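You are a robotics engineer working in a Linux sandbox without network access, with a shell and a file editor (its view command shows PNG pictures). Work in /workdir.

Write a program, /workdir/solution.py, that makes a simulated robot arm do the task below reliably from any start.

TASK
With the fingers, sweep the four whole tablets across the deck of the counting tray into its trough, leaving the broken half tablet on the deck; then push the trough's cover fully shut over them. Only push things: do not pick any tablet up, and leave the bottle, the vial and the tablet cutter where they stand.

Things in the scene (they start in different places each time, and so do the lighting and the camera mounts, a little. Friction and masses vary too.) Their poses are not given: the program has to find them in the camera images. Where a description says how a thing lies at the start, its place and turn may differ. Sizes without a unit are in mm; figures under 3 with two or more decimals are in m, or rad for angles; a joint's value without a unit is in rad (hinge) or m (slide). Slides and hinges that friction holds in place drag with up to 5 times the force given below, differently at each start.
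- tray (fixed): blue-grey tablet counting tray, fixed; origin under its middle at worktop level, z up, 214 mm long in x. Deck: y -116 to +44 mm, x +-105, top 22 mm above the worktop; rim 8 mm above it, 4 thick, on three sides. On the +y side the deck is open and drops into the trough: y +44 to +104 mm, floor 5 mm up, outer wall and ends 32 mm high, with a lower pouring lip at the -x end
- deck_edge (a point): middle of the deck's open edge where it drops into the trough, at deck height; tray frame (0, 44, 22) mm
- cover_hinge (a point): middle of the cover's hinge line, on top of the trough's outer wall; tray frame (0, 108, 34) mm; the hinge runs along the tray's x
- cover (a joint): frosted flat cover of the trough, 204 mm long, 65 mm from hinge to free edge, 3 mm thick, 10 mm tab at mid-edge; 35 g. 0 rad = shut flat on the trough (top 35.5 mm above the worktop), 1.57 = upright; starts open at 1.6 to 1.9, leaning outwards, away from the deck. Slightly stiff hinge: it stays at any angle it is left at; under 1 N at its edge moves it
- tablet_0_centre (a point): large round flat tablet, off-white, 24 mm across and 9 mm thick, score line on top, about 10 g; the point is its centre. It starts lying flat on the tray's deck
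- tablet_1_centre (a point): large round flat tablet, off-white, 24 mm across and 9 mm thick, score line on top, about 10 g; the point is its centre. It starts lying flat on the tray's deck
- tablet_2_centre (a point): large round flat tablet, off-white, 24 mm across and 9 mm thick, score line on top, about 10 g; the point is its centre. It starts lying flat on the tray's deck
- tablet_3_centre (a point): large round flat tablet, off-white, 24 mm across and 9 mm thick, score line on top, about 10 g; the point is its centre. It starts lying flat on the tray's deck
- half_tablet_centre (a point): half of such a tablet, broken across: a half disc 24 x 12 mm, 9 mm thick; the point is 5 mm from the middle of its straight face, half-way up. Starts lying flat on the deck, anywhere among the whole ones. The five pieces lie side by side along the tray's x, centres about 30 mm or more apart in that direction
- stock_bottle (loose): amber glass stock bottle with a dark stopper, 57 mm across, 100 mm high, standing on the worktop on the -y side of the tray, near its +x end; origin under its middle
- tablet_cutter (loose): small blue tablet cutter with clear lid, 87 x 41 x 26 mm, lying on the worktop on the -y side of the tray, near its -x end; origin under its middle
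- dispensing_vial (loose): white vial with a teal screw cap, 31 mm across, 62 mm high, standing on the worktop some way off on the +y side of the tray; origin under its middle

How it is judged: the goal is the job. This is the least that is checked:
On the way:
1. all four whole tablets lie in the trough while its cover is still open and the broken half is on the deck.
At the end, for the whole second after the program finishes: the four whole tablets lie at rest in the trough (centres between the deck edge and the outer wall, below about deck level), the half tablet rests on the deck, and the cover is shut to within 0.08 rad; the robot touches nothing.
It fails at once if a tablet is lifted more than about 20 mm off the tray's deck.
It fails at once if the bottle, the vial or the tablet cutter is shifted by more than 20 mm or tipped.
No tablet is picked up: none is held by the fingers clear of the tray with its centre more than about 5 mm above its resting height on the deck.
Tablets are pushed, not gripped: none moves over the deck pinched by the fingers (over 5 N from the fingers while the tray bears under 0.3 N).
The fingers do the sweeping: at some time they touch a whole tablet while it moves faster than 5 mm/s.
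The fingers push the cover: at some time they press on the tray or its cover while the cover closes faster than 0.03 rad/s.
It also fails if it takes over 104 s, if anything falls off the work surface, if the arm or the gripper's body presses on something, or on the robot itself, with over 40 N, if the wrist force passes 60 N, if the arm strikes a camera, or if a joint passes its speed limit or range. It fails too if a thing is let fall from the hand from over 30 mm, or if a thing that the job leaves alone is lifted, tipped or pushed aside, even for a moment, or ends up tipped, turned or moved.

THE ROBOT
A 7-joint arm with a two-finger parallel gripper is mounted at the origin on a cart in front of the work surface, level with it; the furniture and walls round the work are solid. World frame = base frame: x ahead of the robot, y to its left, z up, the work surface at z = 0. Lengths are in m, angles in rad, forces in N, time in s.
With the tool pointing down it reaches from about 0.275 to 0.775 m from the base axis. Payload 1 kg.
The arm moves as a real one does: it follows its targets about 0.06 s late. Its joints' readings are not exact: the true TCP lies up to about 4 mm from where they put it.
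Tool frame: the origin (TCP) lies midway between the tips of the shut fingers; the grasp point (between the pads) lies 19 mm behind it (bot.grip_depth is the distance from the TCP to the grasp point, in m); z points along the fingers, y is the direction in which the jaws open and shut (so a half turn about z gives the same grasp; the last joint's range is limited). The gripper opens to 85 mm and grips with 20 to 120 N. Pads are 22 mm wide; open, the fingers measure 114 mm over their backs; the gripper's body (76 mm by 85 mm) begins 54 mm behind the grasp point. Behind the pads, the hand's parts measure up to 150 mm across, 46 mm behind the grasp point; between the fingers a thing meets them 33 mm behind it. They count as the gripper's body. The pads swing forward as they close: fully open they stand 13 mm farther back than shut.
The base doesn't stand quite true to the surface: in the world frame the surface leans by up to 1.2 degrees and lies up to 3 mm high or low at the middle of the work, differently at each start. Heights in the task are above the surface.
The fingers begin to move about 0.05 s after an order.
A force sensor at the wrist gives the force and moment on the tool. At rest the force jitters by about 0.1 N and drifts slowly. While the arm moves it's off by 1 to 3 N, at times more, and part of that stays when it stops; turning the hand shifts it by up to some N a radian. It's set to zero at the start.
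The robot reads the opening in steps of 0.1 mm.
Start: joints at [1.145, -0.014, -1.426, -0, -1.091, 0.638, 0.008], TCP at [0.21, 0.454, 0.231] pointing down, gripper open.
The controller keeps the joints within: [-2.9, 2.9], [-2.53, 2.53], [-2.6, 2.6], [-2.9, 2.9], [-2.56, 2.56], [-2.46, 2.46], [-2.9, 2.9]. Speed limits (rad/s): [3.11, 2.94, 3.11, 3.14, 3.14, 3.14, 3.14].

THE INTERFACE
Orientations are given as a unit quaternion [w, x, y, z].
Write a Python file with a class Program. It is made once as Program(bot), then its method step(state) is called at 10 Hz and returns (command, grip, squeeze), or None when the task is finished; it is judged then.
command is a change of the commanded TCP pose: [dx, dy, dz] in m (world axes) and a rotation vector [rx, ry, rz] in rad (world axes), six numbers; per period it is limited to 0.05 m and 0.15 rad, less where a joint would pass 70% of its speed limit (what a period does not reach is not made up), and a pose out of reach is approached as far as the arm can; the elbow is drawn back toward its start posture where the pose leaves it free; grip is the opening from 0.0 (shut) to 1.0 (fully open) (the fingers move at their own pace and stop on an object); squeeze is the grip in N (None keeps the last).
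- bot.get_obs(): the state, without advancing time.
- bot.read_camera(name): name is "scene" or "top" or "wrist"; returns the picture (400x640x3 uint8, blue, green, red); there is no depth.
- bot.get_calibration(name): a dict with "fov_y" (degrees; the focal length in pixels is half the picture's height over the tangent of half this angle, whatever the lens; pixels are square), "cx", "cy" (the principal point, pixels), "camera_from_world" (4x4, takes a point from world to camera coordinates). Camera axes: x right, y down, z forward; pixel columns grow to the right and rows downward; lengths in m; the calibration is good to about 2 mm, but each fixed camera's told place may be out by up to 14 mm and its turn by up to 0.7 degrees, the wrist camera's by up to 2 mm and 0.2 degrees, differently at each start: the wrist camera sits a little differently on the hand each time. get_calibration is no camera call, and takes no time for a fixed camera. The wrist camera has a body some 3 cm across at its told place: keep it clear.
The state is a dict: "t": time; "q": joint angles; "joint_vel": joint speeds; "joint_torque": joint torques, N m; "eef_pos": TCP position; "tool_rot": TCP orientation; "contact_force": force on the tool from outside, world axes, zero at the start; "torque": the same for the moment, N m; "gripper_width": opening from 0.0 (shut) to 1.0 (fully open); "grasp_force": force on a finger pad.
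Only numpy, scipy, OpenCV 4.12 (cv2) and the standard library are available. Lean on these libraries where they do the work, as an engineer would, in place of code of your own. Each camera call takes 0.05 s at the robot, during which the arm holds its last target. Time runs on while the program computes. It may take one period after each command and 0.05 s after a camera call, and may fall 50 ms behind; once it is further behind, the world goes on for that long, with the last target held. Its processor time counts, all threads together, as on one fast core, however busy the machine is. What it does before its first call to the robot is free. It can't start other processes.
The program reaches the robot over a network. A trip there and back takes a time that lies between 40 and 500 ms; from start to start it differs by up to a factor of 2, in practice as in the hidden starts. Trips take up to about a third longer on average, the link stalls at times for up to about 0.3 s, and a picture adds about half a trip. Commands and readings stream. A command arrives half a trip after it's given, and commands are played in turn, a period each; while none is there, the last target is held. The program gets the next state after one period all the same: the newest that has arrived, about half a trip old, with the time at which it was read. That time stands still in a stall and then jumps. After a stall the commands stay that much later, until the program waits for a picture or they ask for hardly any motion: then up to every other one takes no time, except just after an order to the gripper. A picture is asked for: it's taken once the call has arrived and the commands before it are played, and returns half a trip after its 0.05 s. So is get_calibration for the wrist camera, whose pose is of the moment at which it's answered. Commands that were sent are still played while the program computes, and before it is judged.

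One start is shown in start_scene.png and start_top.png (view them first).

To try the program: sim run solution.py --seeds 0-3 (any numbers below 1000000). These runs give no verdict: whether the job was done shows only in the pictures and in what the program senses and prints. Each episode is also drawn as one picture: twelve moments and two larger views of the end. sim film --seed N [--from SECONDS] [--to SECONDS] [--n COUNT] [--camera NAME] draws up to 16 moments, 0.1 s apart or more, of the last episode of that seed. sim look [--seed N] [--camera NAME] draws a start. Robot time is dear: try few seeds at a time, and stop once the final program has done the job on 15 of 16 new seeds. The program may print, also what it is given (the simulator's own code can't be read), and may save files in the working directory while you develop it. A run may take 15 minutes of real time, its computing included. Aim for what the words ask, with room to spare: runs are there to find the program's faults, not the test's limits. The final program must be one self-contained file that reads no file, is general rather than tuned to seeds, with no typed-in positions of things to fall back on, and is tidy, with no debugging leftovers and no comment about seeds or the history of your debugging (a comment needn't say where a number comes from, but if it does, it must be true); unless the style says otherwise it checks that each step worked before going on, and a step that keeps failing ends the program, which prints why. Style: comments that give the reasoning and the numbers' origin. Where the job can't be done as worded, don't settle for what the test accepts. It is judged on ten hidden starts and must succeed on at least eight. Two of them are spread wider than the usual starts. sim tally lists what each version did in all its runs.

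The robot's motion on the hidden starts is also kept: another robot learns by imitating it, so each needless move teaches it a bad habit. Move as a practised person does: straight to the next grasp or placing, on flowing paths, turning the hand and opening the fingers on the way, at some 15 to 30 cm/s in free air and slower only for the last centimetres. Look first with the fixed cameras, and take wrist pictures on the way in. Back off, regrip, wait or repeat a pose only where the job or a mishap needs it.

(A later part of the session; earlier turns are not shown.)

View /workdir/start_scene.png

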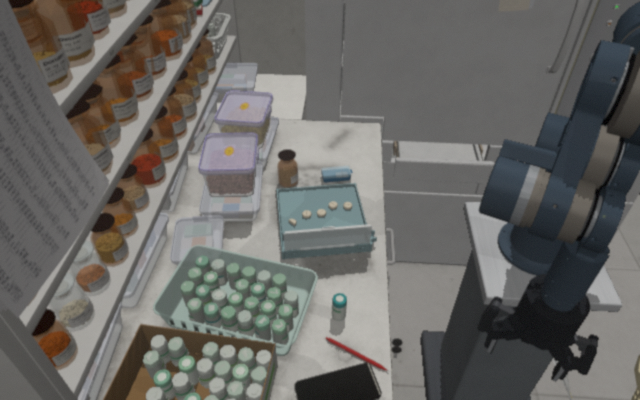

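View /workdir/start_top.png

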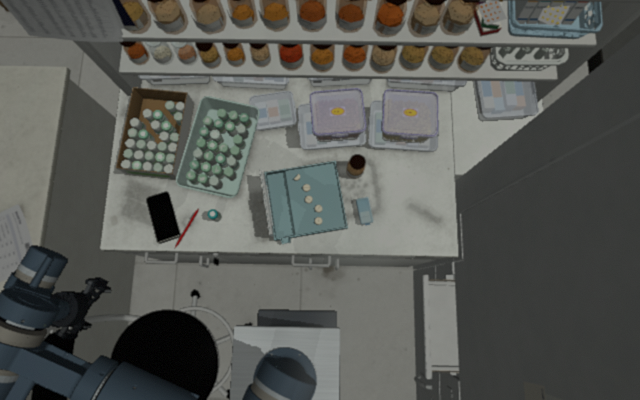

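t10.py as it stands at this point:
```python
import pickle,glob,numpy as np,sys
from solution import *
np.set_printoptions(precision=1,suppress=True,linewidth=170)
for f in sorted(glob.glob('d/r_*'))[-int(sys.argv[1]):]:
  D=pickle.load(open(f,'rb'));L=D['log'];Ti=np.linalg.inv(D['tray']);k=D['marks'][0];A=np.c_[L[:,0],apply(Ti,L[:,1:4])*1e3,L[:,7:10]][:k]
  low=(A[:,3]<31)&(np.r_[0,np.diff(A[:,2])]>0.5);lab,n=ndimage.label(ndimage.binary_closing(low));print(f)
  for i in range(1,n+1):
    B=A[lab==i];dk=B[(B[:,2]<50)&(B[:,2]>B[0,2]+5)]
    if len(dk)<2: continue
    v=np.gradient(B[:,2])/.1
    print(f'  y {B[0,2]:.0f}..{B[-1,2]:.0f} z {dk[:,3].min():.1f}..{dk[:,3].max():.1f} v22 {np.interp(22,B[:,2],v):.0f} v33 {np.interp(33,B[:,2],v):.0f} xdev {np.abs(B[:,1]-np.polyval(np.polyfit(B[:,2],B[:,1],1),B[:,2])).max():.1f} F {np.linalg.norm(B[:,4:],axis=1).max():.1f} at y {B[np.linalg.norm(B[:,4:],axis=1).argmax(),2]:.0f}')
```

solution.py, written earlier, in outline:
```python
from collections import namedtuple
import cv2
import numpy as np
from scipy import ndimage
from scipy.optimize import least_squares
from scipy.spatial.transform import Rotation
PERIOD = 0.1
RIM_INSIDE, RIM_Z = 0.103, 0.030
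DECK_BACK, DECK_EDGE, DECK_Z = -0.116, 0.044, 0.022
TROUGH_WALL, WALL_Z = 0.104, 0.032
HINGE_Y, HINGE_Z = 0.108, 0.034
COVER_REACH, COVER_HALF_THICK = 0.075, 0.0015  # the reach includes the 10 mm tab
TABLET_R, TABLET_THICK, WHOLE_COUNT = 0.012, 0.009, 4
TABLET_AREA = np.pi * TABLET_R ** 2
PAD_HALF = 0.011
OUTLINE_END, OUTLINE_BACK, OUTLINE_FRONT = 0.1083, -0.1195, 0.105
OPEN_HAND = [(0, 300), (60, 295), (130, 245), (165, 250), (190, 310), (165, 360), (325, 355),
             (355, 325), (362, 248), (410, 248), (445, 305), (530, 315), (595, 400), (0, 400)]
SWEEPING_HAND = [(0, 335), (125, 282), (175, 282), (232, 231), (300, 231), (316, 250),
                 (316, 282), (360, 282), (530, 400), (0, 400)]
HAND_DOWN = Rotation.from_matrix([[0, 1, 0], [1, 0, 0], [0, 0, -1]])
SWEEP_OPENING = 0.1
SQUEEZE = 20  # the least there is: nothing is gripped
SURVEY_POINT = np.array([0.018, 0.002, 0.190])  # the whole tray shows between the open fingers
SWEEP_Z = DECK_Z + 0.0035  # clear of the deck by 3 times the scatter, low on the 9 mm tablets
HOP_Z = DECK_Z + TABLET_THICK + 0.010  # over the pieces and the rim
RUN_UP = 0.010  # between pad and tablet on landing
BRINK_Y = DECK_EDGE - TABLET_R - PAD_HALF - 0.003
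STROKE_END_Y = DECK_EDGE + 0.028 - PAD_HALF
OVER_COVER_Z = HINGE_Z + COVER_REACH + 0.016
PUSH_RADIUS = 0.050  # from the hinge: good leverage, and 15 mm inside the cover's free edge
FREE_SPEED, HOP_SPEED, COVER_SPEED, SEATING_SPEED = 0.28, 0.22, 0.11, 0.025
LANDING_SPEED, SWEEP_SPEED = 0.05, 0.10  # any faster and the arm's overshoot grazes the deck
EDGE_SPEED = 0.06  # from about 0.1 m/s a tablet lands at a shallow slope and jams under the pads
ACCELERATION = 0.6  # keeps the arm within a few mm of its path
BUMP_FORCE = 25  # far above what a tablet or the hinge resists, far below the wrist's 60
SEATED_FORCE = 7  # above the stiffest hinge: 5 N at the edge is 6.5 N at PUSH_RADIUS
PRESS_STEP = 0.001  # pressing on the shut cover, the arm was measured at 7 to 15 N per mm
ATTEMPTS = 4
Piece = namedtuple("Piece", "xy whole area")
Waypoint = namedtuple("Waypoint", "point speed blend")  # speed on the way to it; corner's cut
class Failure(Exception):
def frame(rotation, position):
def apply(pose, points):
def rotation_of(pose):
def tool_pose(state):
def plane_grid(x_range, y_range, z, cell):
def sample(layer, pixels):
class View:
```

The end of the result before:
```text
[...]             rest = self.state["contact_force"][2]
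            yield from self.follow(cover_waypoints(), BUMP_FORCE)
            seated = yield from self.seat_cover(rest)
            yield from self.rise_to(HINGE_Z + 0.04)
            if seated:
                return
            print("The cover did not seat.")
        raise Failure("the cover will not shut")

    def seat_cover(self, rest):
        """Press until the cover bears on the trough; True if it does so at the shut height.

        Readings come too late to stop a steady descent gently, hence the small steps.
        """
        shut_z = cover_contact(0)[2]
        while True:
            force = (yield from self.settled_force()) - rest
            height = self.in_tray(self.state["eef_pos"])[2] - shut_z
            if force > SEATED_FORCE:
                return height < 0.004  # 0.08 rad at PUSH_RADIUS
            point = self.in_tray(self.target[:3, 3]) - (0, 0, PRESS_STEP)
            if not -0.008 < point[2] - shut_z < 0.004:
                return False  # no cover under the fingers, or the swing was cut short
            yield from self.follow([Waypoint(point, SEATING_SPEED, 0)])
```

```bash
cd /workdir; python3 - <<'E'
import cv2,numpy as np,glob,pickle
from solution import *
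seen=set()
for f in sorted(glob.glob('d/[rt]_*'))[::-1]:
  D=pickle.load(open(f,'rb'));key=tuple((D['tray'][:2,3]*150).round())
  if key in seen: continue
  seen.add(key);w=D['views'][0];v=View(w['image'],w['lens'],w['cfw'],OPEN_HAND)
  logs=np.log(cv2.GaussianBlur(w['image'].astype('f4'),(0,0),.7)+8);wh=logs[...,2]>=np.percentile(logs[...,2],98);wt=np.median(v.teal[wh])
  x,y=w['tray'][:2,3];yaw=np.arctan2(w['tray'][1,0],w['tray'][0,0])
  T=fit_tray(v,search_tray(v,(x-.05,x+.05),(y-.05,y+.05),yaw+np.radians([-6,-3,0,3,6]),.004)[0])
  d,_=find_pieces(v,T);o=[]
  for p in d:
    u,r=v.project(T,[*p.xy,.031]).round().astype(int);o.append(round(float(np.median(v.teal[r-3:r+4,u-3:u+4])-wt),3))
  print(f[-14:],len(d),o)
E
sim run solution.py --seeds 1000-1007
```

```text
/t_540_-55.pkl 5 [-0.001, 0.006, -0.002, -0.009, -0.009]
/t_540_-36.pkl 5 [-0.045, -0.045, -0.041, -0.048, -0.041]
/t_529_-83.pkl 5 [-0.004, -0.056, -0.059, -0.002, 0.007]
/t_516_-18.pkl 5 [-0.028, -0.024, -0.023, -0.024, -0.025]
/t_511_-45.pkl 5 [-0.063, -0.026, -0.057, -0.047, -0.042]
59_544_-98.pkl 5 [-0.053, -0.009, 0.0, -0.004, -0.004]
57_500_-39.pkl 5 [-0.004, -0.054, -0.055, -0.051, -0.006]
5_533_-214.pkl 5 [-0.056, -0.05, 0.004, 0.01, 0.002]
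88_528_-57.pkl 5 [-0.08, -0.083, -0.08, -0.08, -0.078]
00_561_-77.pkl 5 [-0.039, -0.035, -0.014, -0.042, -0.038]
733_507_-8.pkl 5 [-0.065, -0.065, -0.062, -0.018, 0.001]
30_567_-21.pkl 5 [-0.05, -0.045, 0.004, -0.005, -0.001]
seed 1000: ran (21.78 s, 0.3 s of it while the program computed)
  peaks (forces smoothed over 0.04 s; joint_speed as a share of its limit): {'wrist_N': 14.78, 'joint_speed': 0.24}
  printed:
    Done: the whole tablets are in the trough and the cover is shut.
seed 1001: ran (21.62 s, 0.25 s of it while the program computed)
  peaks (forces smoothed over 0.04 s; joint_speed as a share of its limit): {'wrist_N': 14.73, 'joint_speed': 0.28}
  printed:
    Done: the whole tablets are in the trough and the cover is shut.
seed 1002: ran (22.56 s, 0.33 s of it while the program computed)
  peaks (forces smoothed over 0.04 s; joint_speed as a share of its limit): {'wrist_N': 9.69, 'joint_speed': 0.26}
  printed:
    Done: the whole tablets are in the trough and the cover is shut.
seed 1003: ran (22.3 s, 0.28 s of it while the program computed)
  peaks (forces smoothed over 0.04 s; joint_speed as a share of its limit): {'wrist_N': 17.95, 'joint_speed': 0.3}
  printed:
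    Done: the whole tablets are in the trough and the cover is shut.
seed 1004: ran (22.81 s, 0.23 s of it while the program computed)
  peaks (forces smoothed over 0.04 s; joint_speed as a share of its limit): {'wrist_N': 7.63, 'joint_speed': 0.26}
  printed:
    Done: the whole tablets are in the trough and the cover is shut.
seed 1005: ran (22.73 s, 0.27 s of it while the program computed)
  peaks (forces smoothed over 0.04 s; joint_speed as a share of its limit): {'wrist_N': 18.62, 'joint_speed': 0.28}
  printed:
    Done: the whole tablets are in the trough and the cover is shut.
seed 1006: ran (23.05 s, 0.41 s of it while the program computed)
  peaks (forces smoothed over 0.04 s; joint_speed as a share of its limit): {'wrist_N': 30.06, 'joint_speed': 0.25}
  printed:
    Done: the whole tablets are in the trough and the cover is shut.
seed 1007: ran (22.5 s, 0.28 s of it while the program computed)
  peaks (forces smoothed over 0.04 s; joint_speed as a share of its limit): {'wrist_N': 17.37, 'joint_speed': 0.29}
  printed:
    Done: the whole tablets are in the trough and the cover is shut.
seed 1000 drawn, picture: /workdir/pics/film_44_1000.png
seed 1001 drawn, picture: /workdir/pics/film_44_1001.png
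seed 1002 drawn, picture: /workdir/pics/film_44_1002.png
seed 1003 drawn, picture: /workdir/pics/film_44_1003.png
seed 1004 drawn, picture: /workdir/pics/film_44_1004.png
seed 1005 drawn, picture: /workdir/pics/film_44_1005.png
seed 1006 drawn, picture: /workdir/pics/film_44_1006.png
seed 1007 drawn, picture: /workdir/pics/film_44_1007.png
8 run
```

```bash
cd /workdir; cat > t13.py <<'E'
import cv2,numpy as np,glob,sys
o=[]
for s in range(int(sys.argv[1]),int(sys.argv[2])+1):
    im=cv2.imread(sorted(glob.glob(f'pics/film_*_{s}.png'))[-1])
    w=im[675+110:675+400,0:520];a=cv2.resize(im[50:180,70:230],None,fx=2.23,fy=2.23,interpolation=cv2.INTER_CUBIC)[:290];b=cv2.resize(im[500:630,970:1130],None,fx=2.23,fy=2.23,interpolation=cv2.INTER_CUBIC)[:290]
    r=np.hstack([a,b,w]).copy();cv2.putText(r,str(s),(5,20),0,.7,(0,0,255),2);o.append(r)
for k in range(0,len(o),4): cv2.imwrite(f'e{k//4}.png',np.vstack(o[k:k+4]))
E
python3 t13.py 1000 1007
```

View /workdir/e0.png

View /workdir/e1.png

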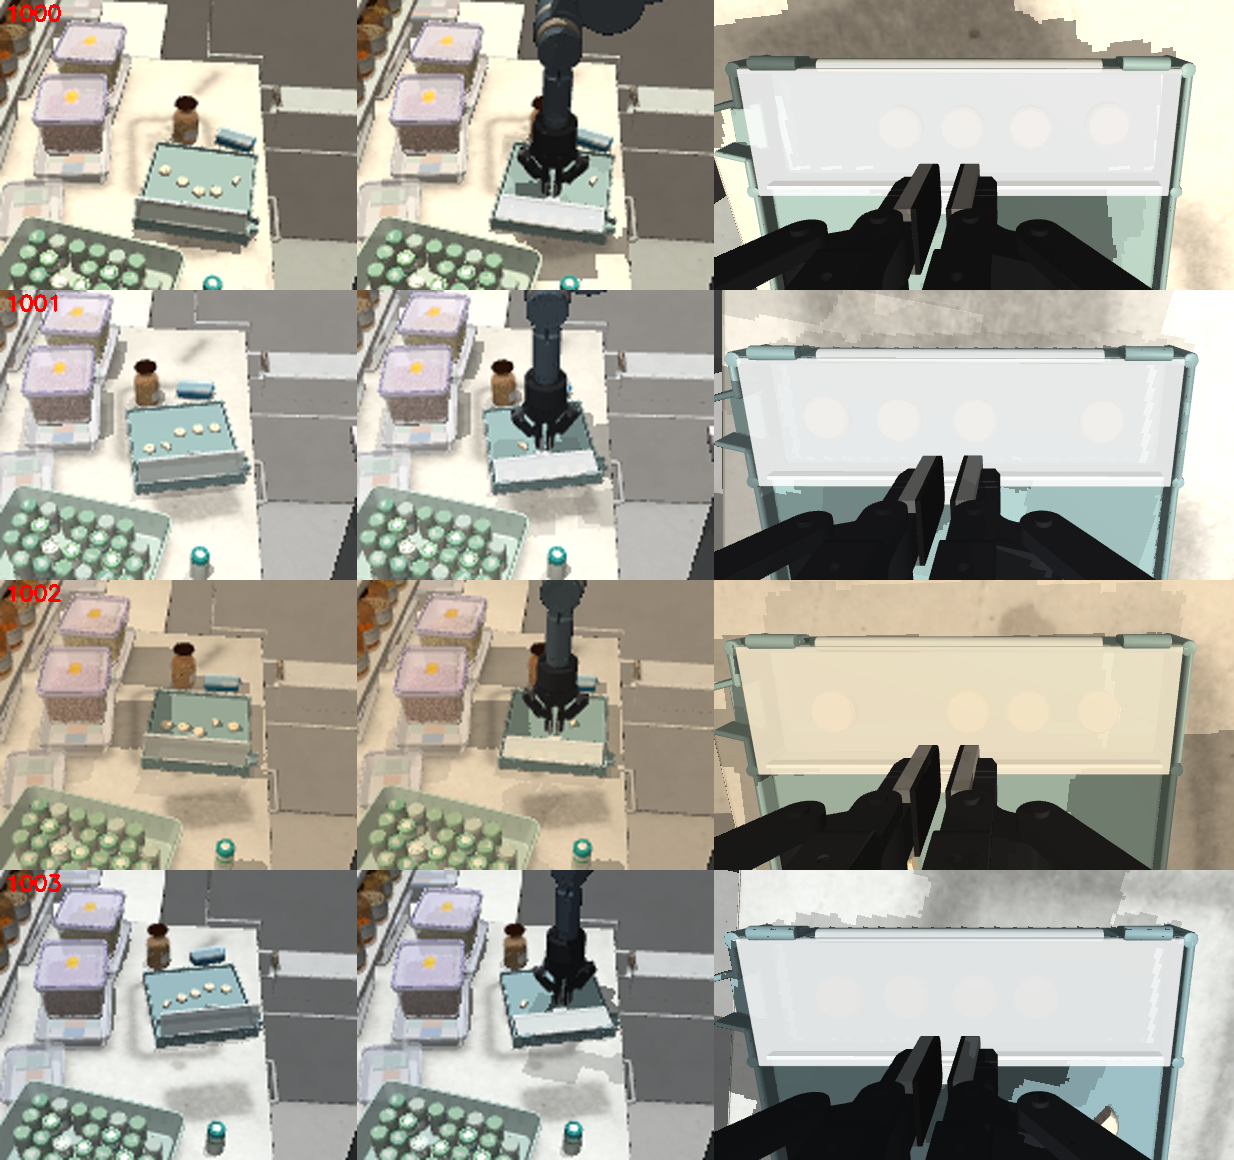

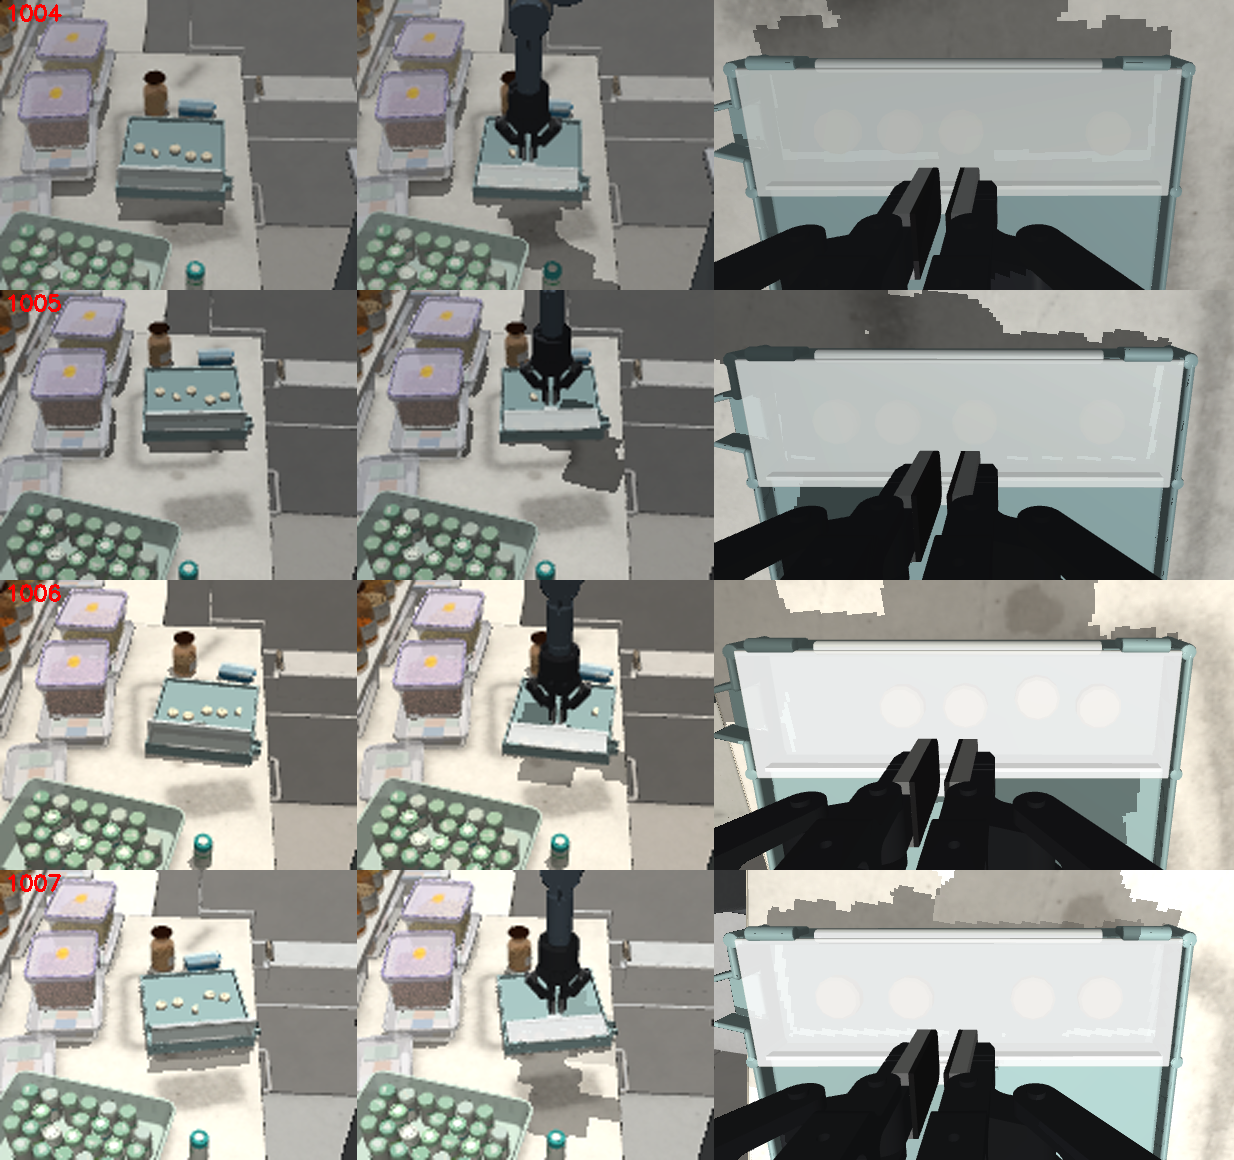

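```bash
cd /workdir; sim run solution.py --seeds 1008-1015 | grep -v drawn; python3 t13.py 1008 1015; cat solution.py dev_tail.py > dev.py; sim run dev.py --seeds 1006 | grep -v drawn; python3 t10.py 1
```

View /workdir/e0.png

View /workdir/e1.png

```text
seed 1008: ran (21.82 s, 0.27 s of it while the program computed)
  peaks (forces smoothed over 0.04 s; joint_speed as a share of its limit): {'wrist_N': 14.0, 'joint_speed': 0.29}
  printed:
    Done: the whole tablets are in the trough and the cover is shut.
seed 1009: ran (9.58 s, 0.54 s of it while the program computed)
  peaks (forces smoothed over 0.04 s; joint_speed as a share of its limit): {'wrist_N': 1.02, 'joint_speed': 0.25}
  printed:
    Giving up: the deck shows 2 whole and 2 half tablets.
seed 1010: ran (20.73 s, 0.24 s of it while the program computed)
  peaks (forces smoothed over 0.04 s; joint_speed as a share of its limit): {'wrist_N': 23.42, 'joint_speed': 0.29}
  printed:
    Done: the whole tablets are in the trough and the cover is shut.
seed 1011: ran (22.17 s, 0.27 s of it while the program computed)
  peaks (forces smoothed over 0.04 s; joint_speed as a share of its limit): {'wrist_N': 18.08, 'joint_speed': 0.26}
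  printed:
    Done: the whole tablets are in the trough and the cover is shut.
seed 1012: ran (20.67 s, 0.26 s of it while the program computed)
  peaks (forces smoothed over 0.04 s; joint_speed as a share of its limit): {'wrist_N': 7.35, 'joint_speed': 0.28}
  printed:
    Done: the whole tablets are in the trough and the cover is shut.
seed 1013: ran (22.23 s, 0.23 s of it while the program computed)
  peaks (forces smoothed over 0.04 s; joint_speed as a share of its limit): {'wrist_N': 16.75, 'joint_speed': 0.27}
  printed:
    Done: the whole tablets are in the trough and the cover is shut.
seed 1014: ran (23.06 s, 0.27 s of it while the program computed)
  peaks (forces smoothed over 0.04 s; joint_speed as a share of its limit): {'wrist_N': 18.85, 'joint_speed': 0.29}
  printed:
    Done: the whole tablets are in the trough and the cover is shut.
seed 1015: ran (23.96 s, 0.34 s of it while the program computed)
  peaks (forces smoothed over 0.04 s; joint_speed as a share of its limit): {'wrist_N': 17.82, 'joint_speed': 0.28}
  printed:
    Done: the whole tablets are in the trough and the cover is shut.
8 run
seed 1006: ran (23.05 s, 0.41 s of it while the program computed)
  peaks (forces smoothed over 0.04 s; joint_speed as a share of its limit): {'wrist_N': 30.06, 'joint_speed': 0.25}
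  printed:
    deck (-69,-25 h152) (-33,-15 h339) (-3,-19 W473) (35,5 W475) (70,-0 W479)
    deck (-69,-25 h154) (-33,-15 h349) (-3,-19 W471) (35,5 W474) (70,-0 W476)
    deck (-69,-25 h159) (-35,-17 W476) (-3,-19 W470) (35,5 W472) (70,-0 W474)
    trough (-33,76 W407) (-2,76 W407) (34,81 W406) (64,76 W415)
    sweep Fmax [2.1 9.4 9. ]
    press 29.6 N at 37.0 cmd 35.0
    Done: the whole tablets are in the trough and the cover is shut.
    d/r_1799217424_507_-129.pkl [ 506.5 -128.6   -0.6] [ 1.  -0.7 -5.7]
1 run
d/r_1799217424_507_-129.pkl
  y -31..60 z 24.1..26.1 v22 68 v33 58 xdev 0.7 F 4.4 at y -13
  y -24..61 z 24.1..26.9 v22 69 v33 56 xdev 0.9 F 13.2 at y -2
  y -50..60 z 24.3..26.3 v22 70 v33 58 xdev 0.7 F 3.6 at y -29
  y -43..63 z 24.6..26.3 v22 68 v33 57 xdev 0.9 F 0.9 at y -11
```

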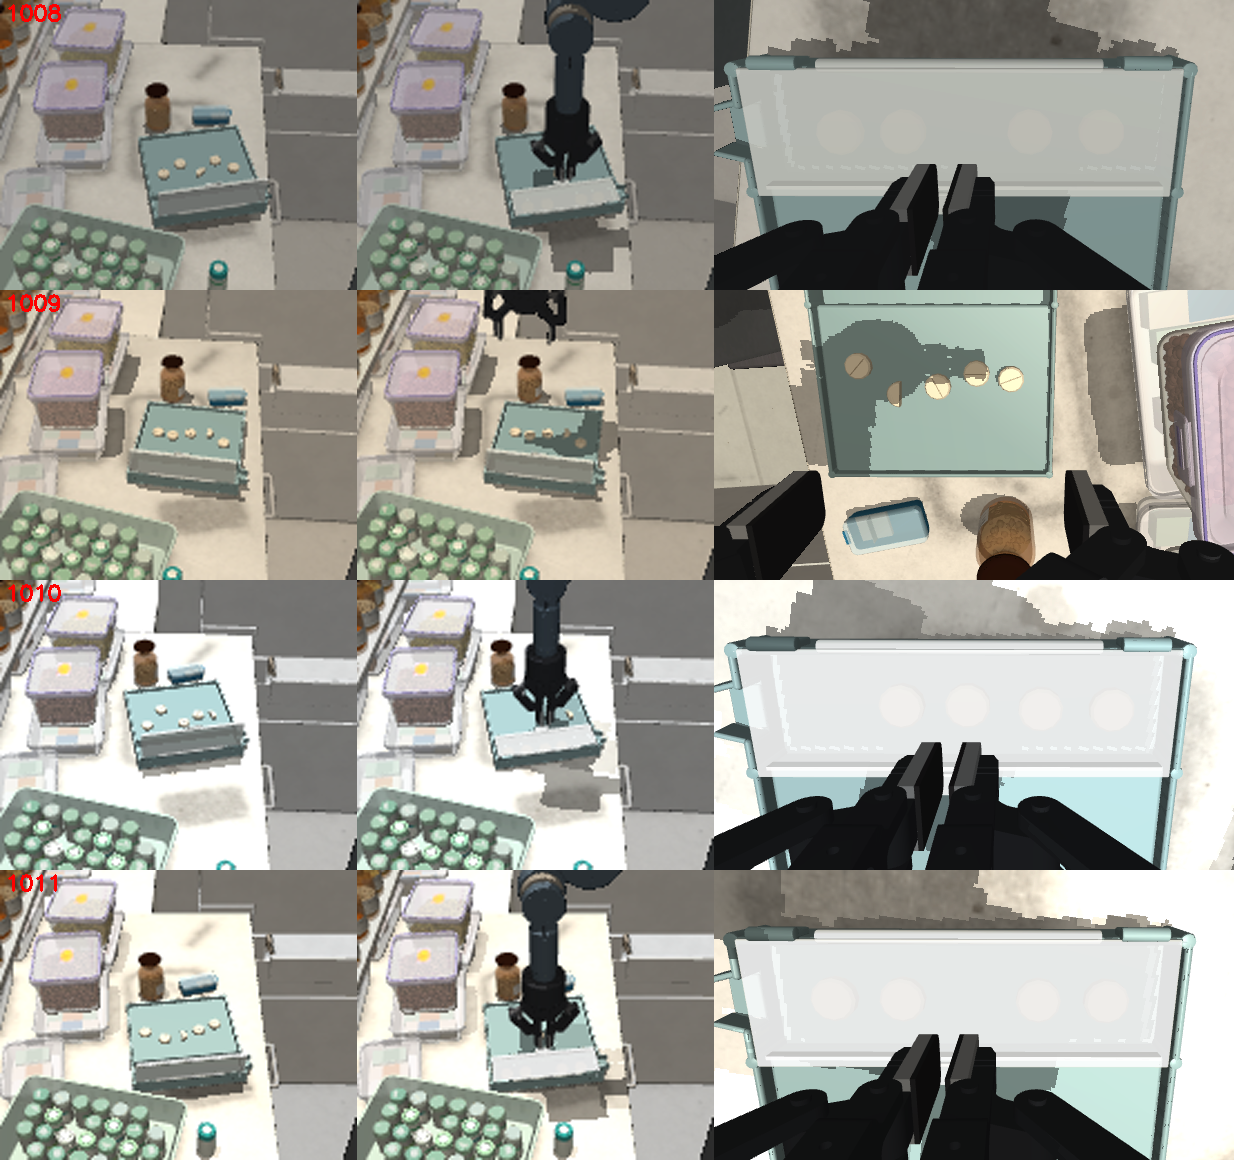

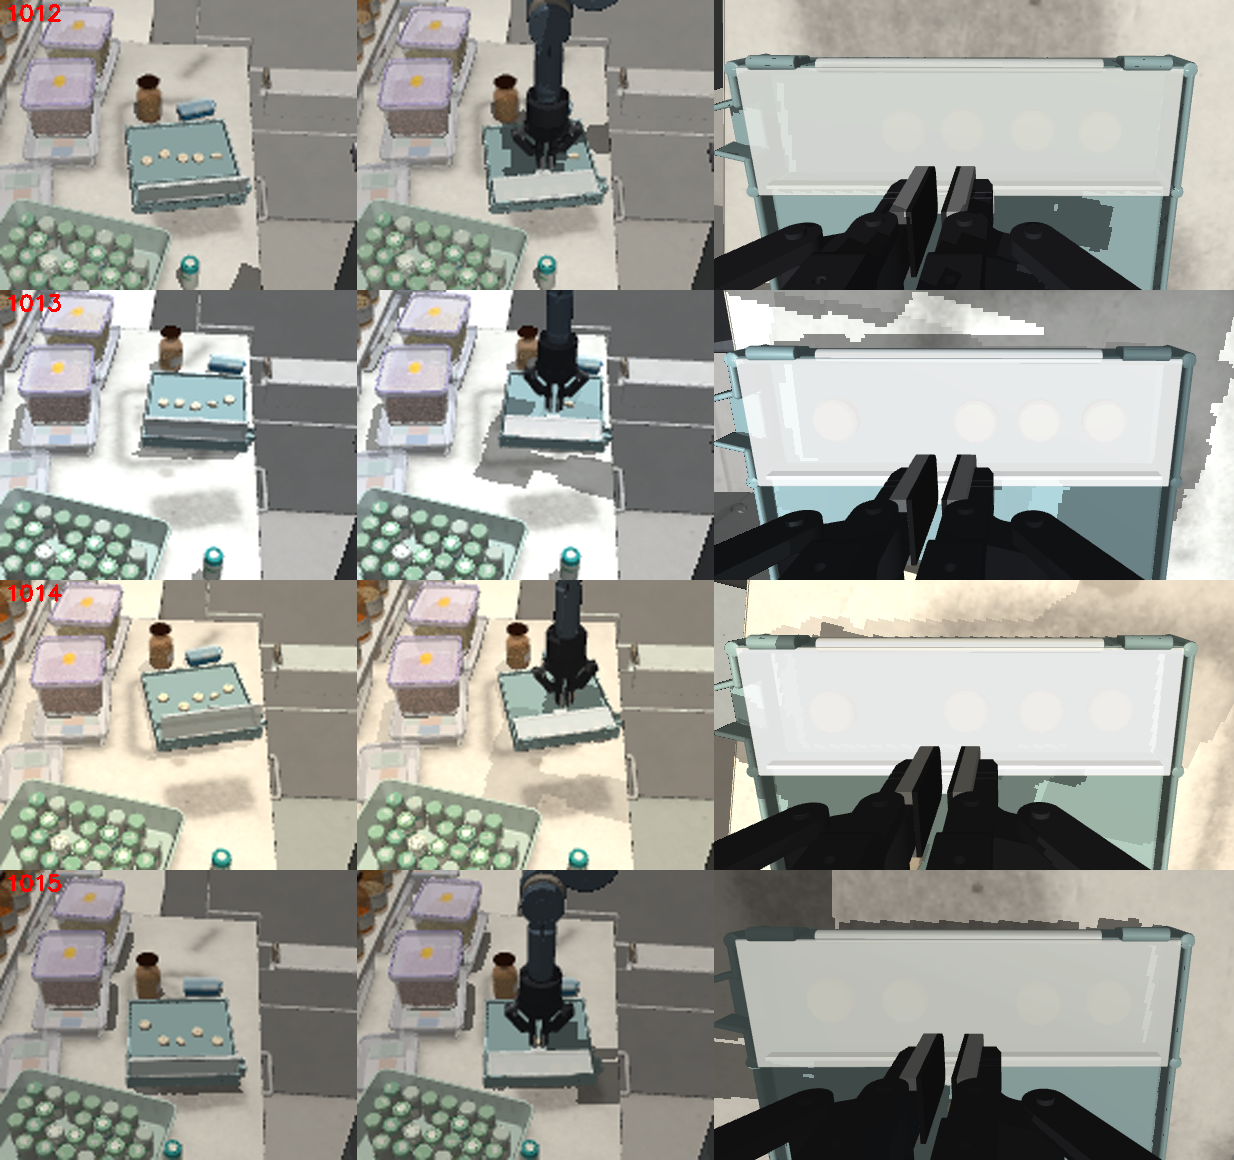

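```bash
cd /workdir; sim run dev.py --seeds 1009 | grep -v drawn; python3 - <<'E'
import cv2,numpy as np,glob,pickle
from solution import *
o=[]
for f in sorted(glob.glob('d/r_*'))[-2:]:
  D=pickle.load(open(f,'rb'))
  for w in D['views'][:2]:
    v=View(w['image'],w['lens'],w['cfw'],OPEN_HAND);T=D['tray']
    logs=np.log(cv2.GaussianBlur(w['image'].astype('f4'),(0,0),.7)+8);wh=logs[...,2]>=np.percentile(logs[...,2],98);wt=np.median(v.teal[wh]);print(wt,np.median(w['image'][wh],0),np.percentile(v.teal[wh],[5,25,75,95]))
    g=plane_grid((-.1,.1),(-.06,.03),.0265,.0003).transpose(1,0,2)[::-1];px=v.project(T,g)
    im=sample(w['image'],px);t=sample(v.teal,px);b=sample(v.bleached.astype('f4'),px)>.5
    br=sample(logs[...,0]-logs[...,2],px)
    tt=cv2.cvtColor(np.clip(128+(t-wt)*500,0,255).astype('u1'),cv2.COLOR_GRAY2BGR);tt[b,2]//=2
    o.append(np.hstack([im,tt,cv2.cvtColor(np.clip(160+br*350,0,255).astype('u1'),cv2.COLOR_GRAY2BGR)]));print(np.median(t),t.min(),[im[r,c] for r,c in[(155,330),(165,330),(120,570)]])
cv2.imwrite('m.png',np.vstack(o))
E
```

View /workdir/m.png

```text
seed 1009: ran (9.58 s, 0.54 s of it while the program computed)
  peaks (forces smoothed over 0.04 s; joint_speed as a share of its limit): {'wrist_N': 1.02, 'joint_speed': 0.25}
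  printed:
    deck (-71,-11 W502) (-39,-37 h275) (1,-30 W493) (37,-13 h288) (67,-19 h283)
    deck (-71,-11 W502) (-39,-37 h276) (1,-30 W496) (37,-14 h299) (67,-19 h289)
    deck (-71,-11 W504) (-39,-37 h281) (1,-30 W488) (37,-13 h276)
    deck (-71,-11 W502) (-39,-37 h280) (1,-30 W489) (37,-15 h374)
    Giving up: the deck shows 2 whole and 2 half tablets.
    d/r_1799217444_525_-89.pkl [525.1 -89.    0. ] [ 0.8 -0.5 -4.3]
1 run
-0.022482395 [179. 192. 196.] [-0.03103638 -0.02797508 -0.01266098  0.00649166]
0.16509666 -0.0871761 [array([105, 124, 134], dtype=uint8), array([103, 121, 130], dtype=uint8), array([ 97, 115, 124], dtype=uint8)]
-0.021710157 [178. 191. 195.] [-0.03086402 -0.02761877 -0.01297319  0.00551846]
0.16422224 -0.08568269 [array([106, 124, 134], dtype=uint8), array([ 93, 111, 120], dtype=uint8), array([ 99, 116, 126], dtype=uint8)]
-0.048068047 [150. 169. 178.] [-0.05535841 -0.05236483 -0.02523708  0.01055622]
0.14342944 -0.10898894 [array([132, 139, 119], dtype=uint8), array([65, 81, 88], dtype=uint8), array([141, 150, 131], dtype=uint8)]
-0.048244 [154. 174. 182.] [-0.05500412 -0.05243683 -0.02304411  0.00786257]
0.14332671 -0.11680307 [array([133, 142, 122], dtype=uint8), array([74, 91, 98], dtype=uint8), array([143, 153, 133], dtype=uint8)]
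```

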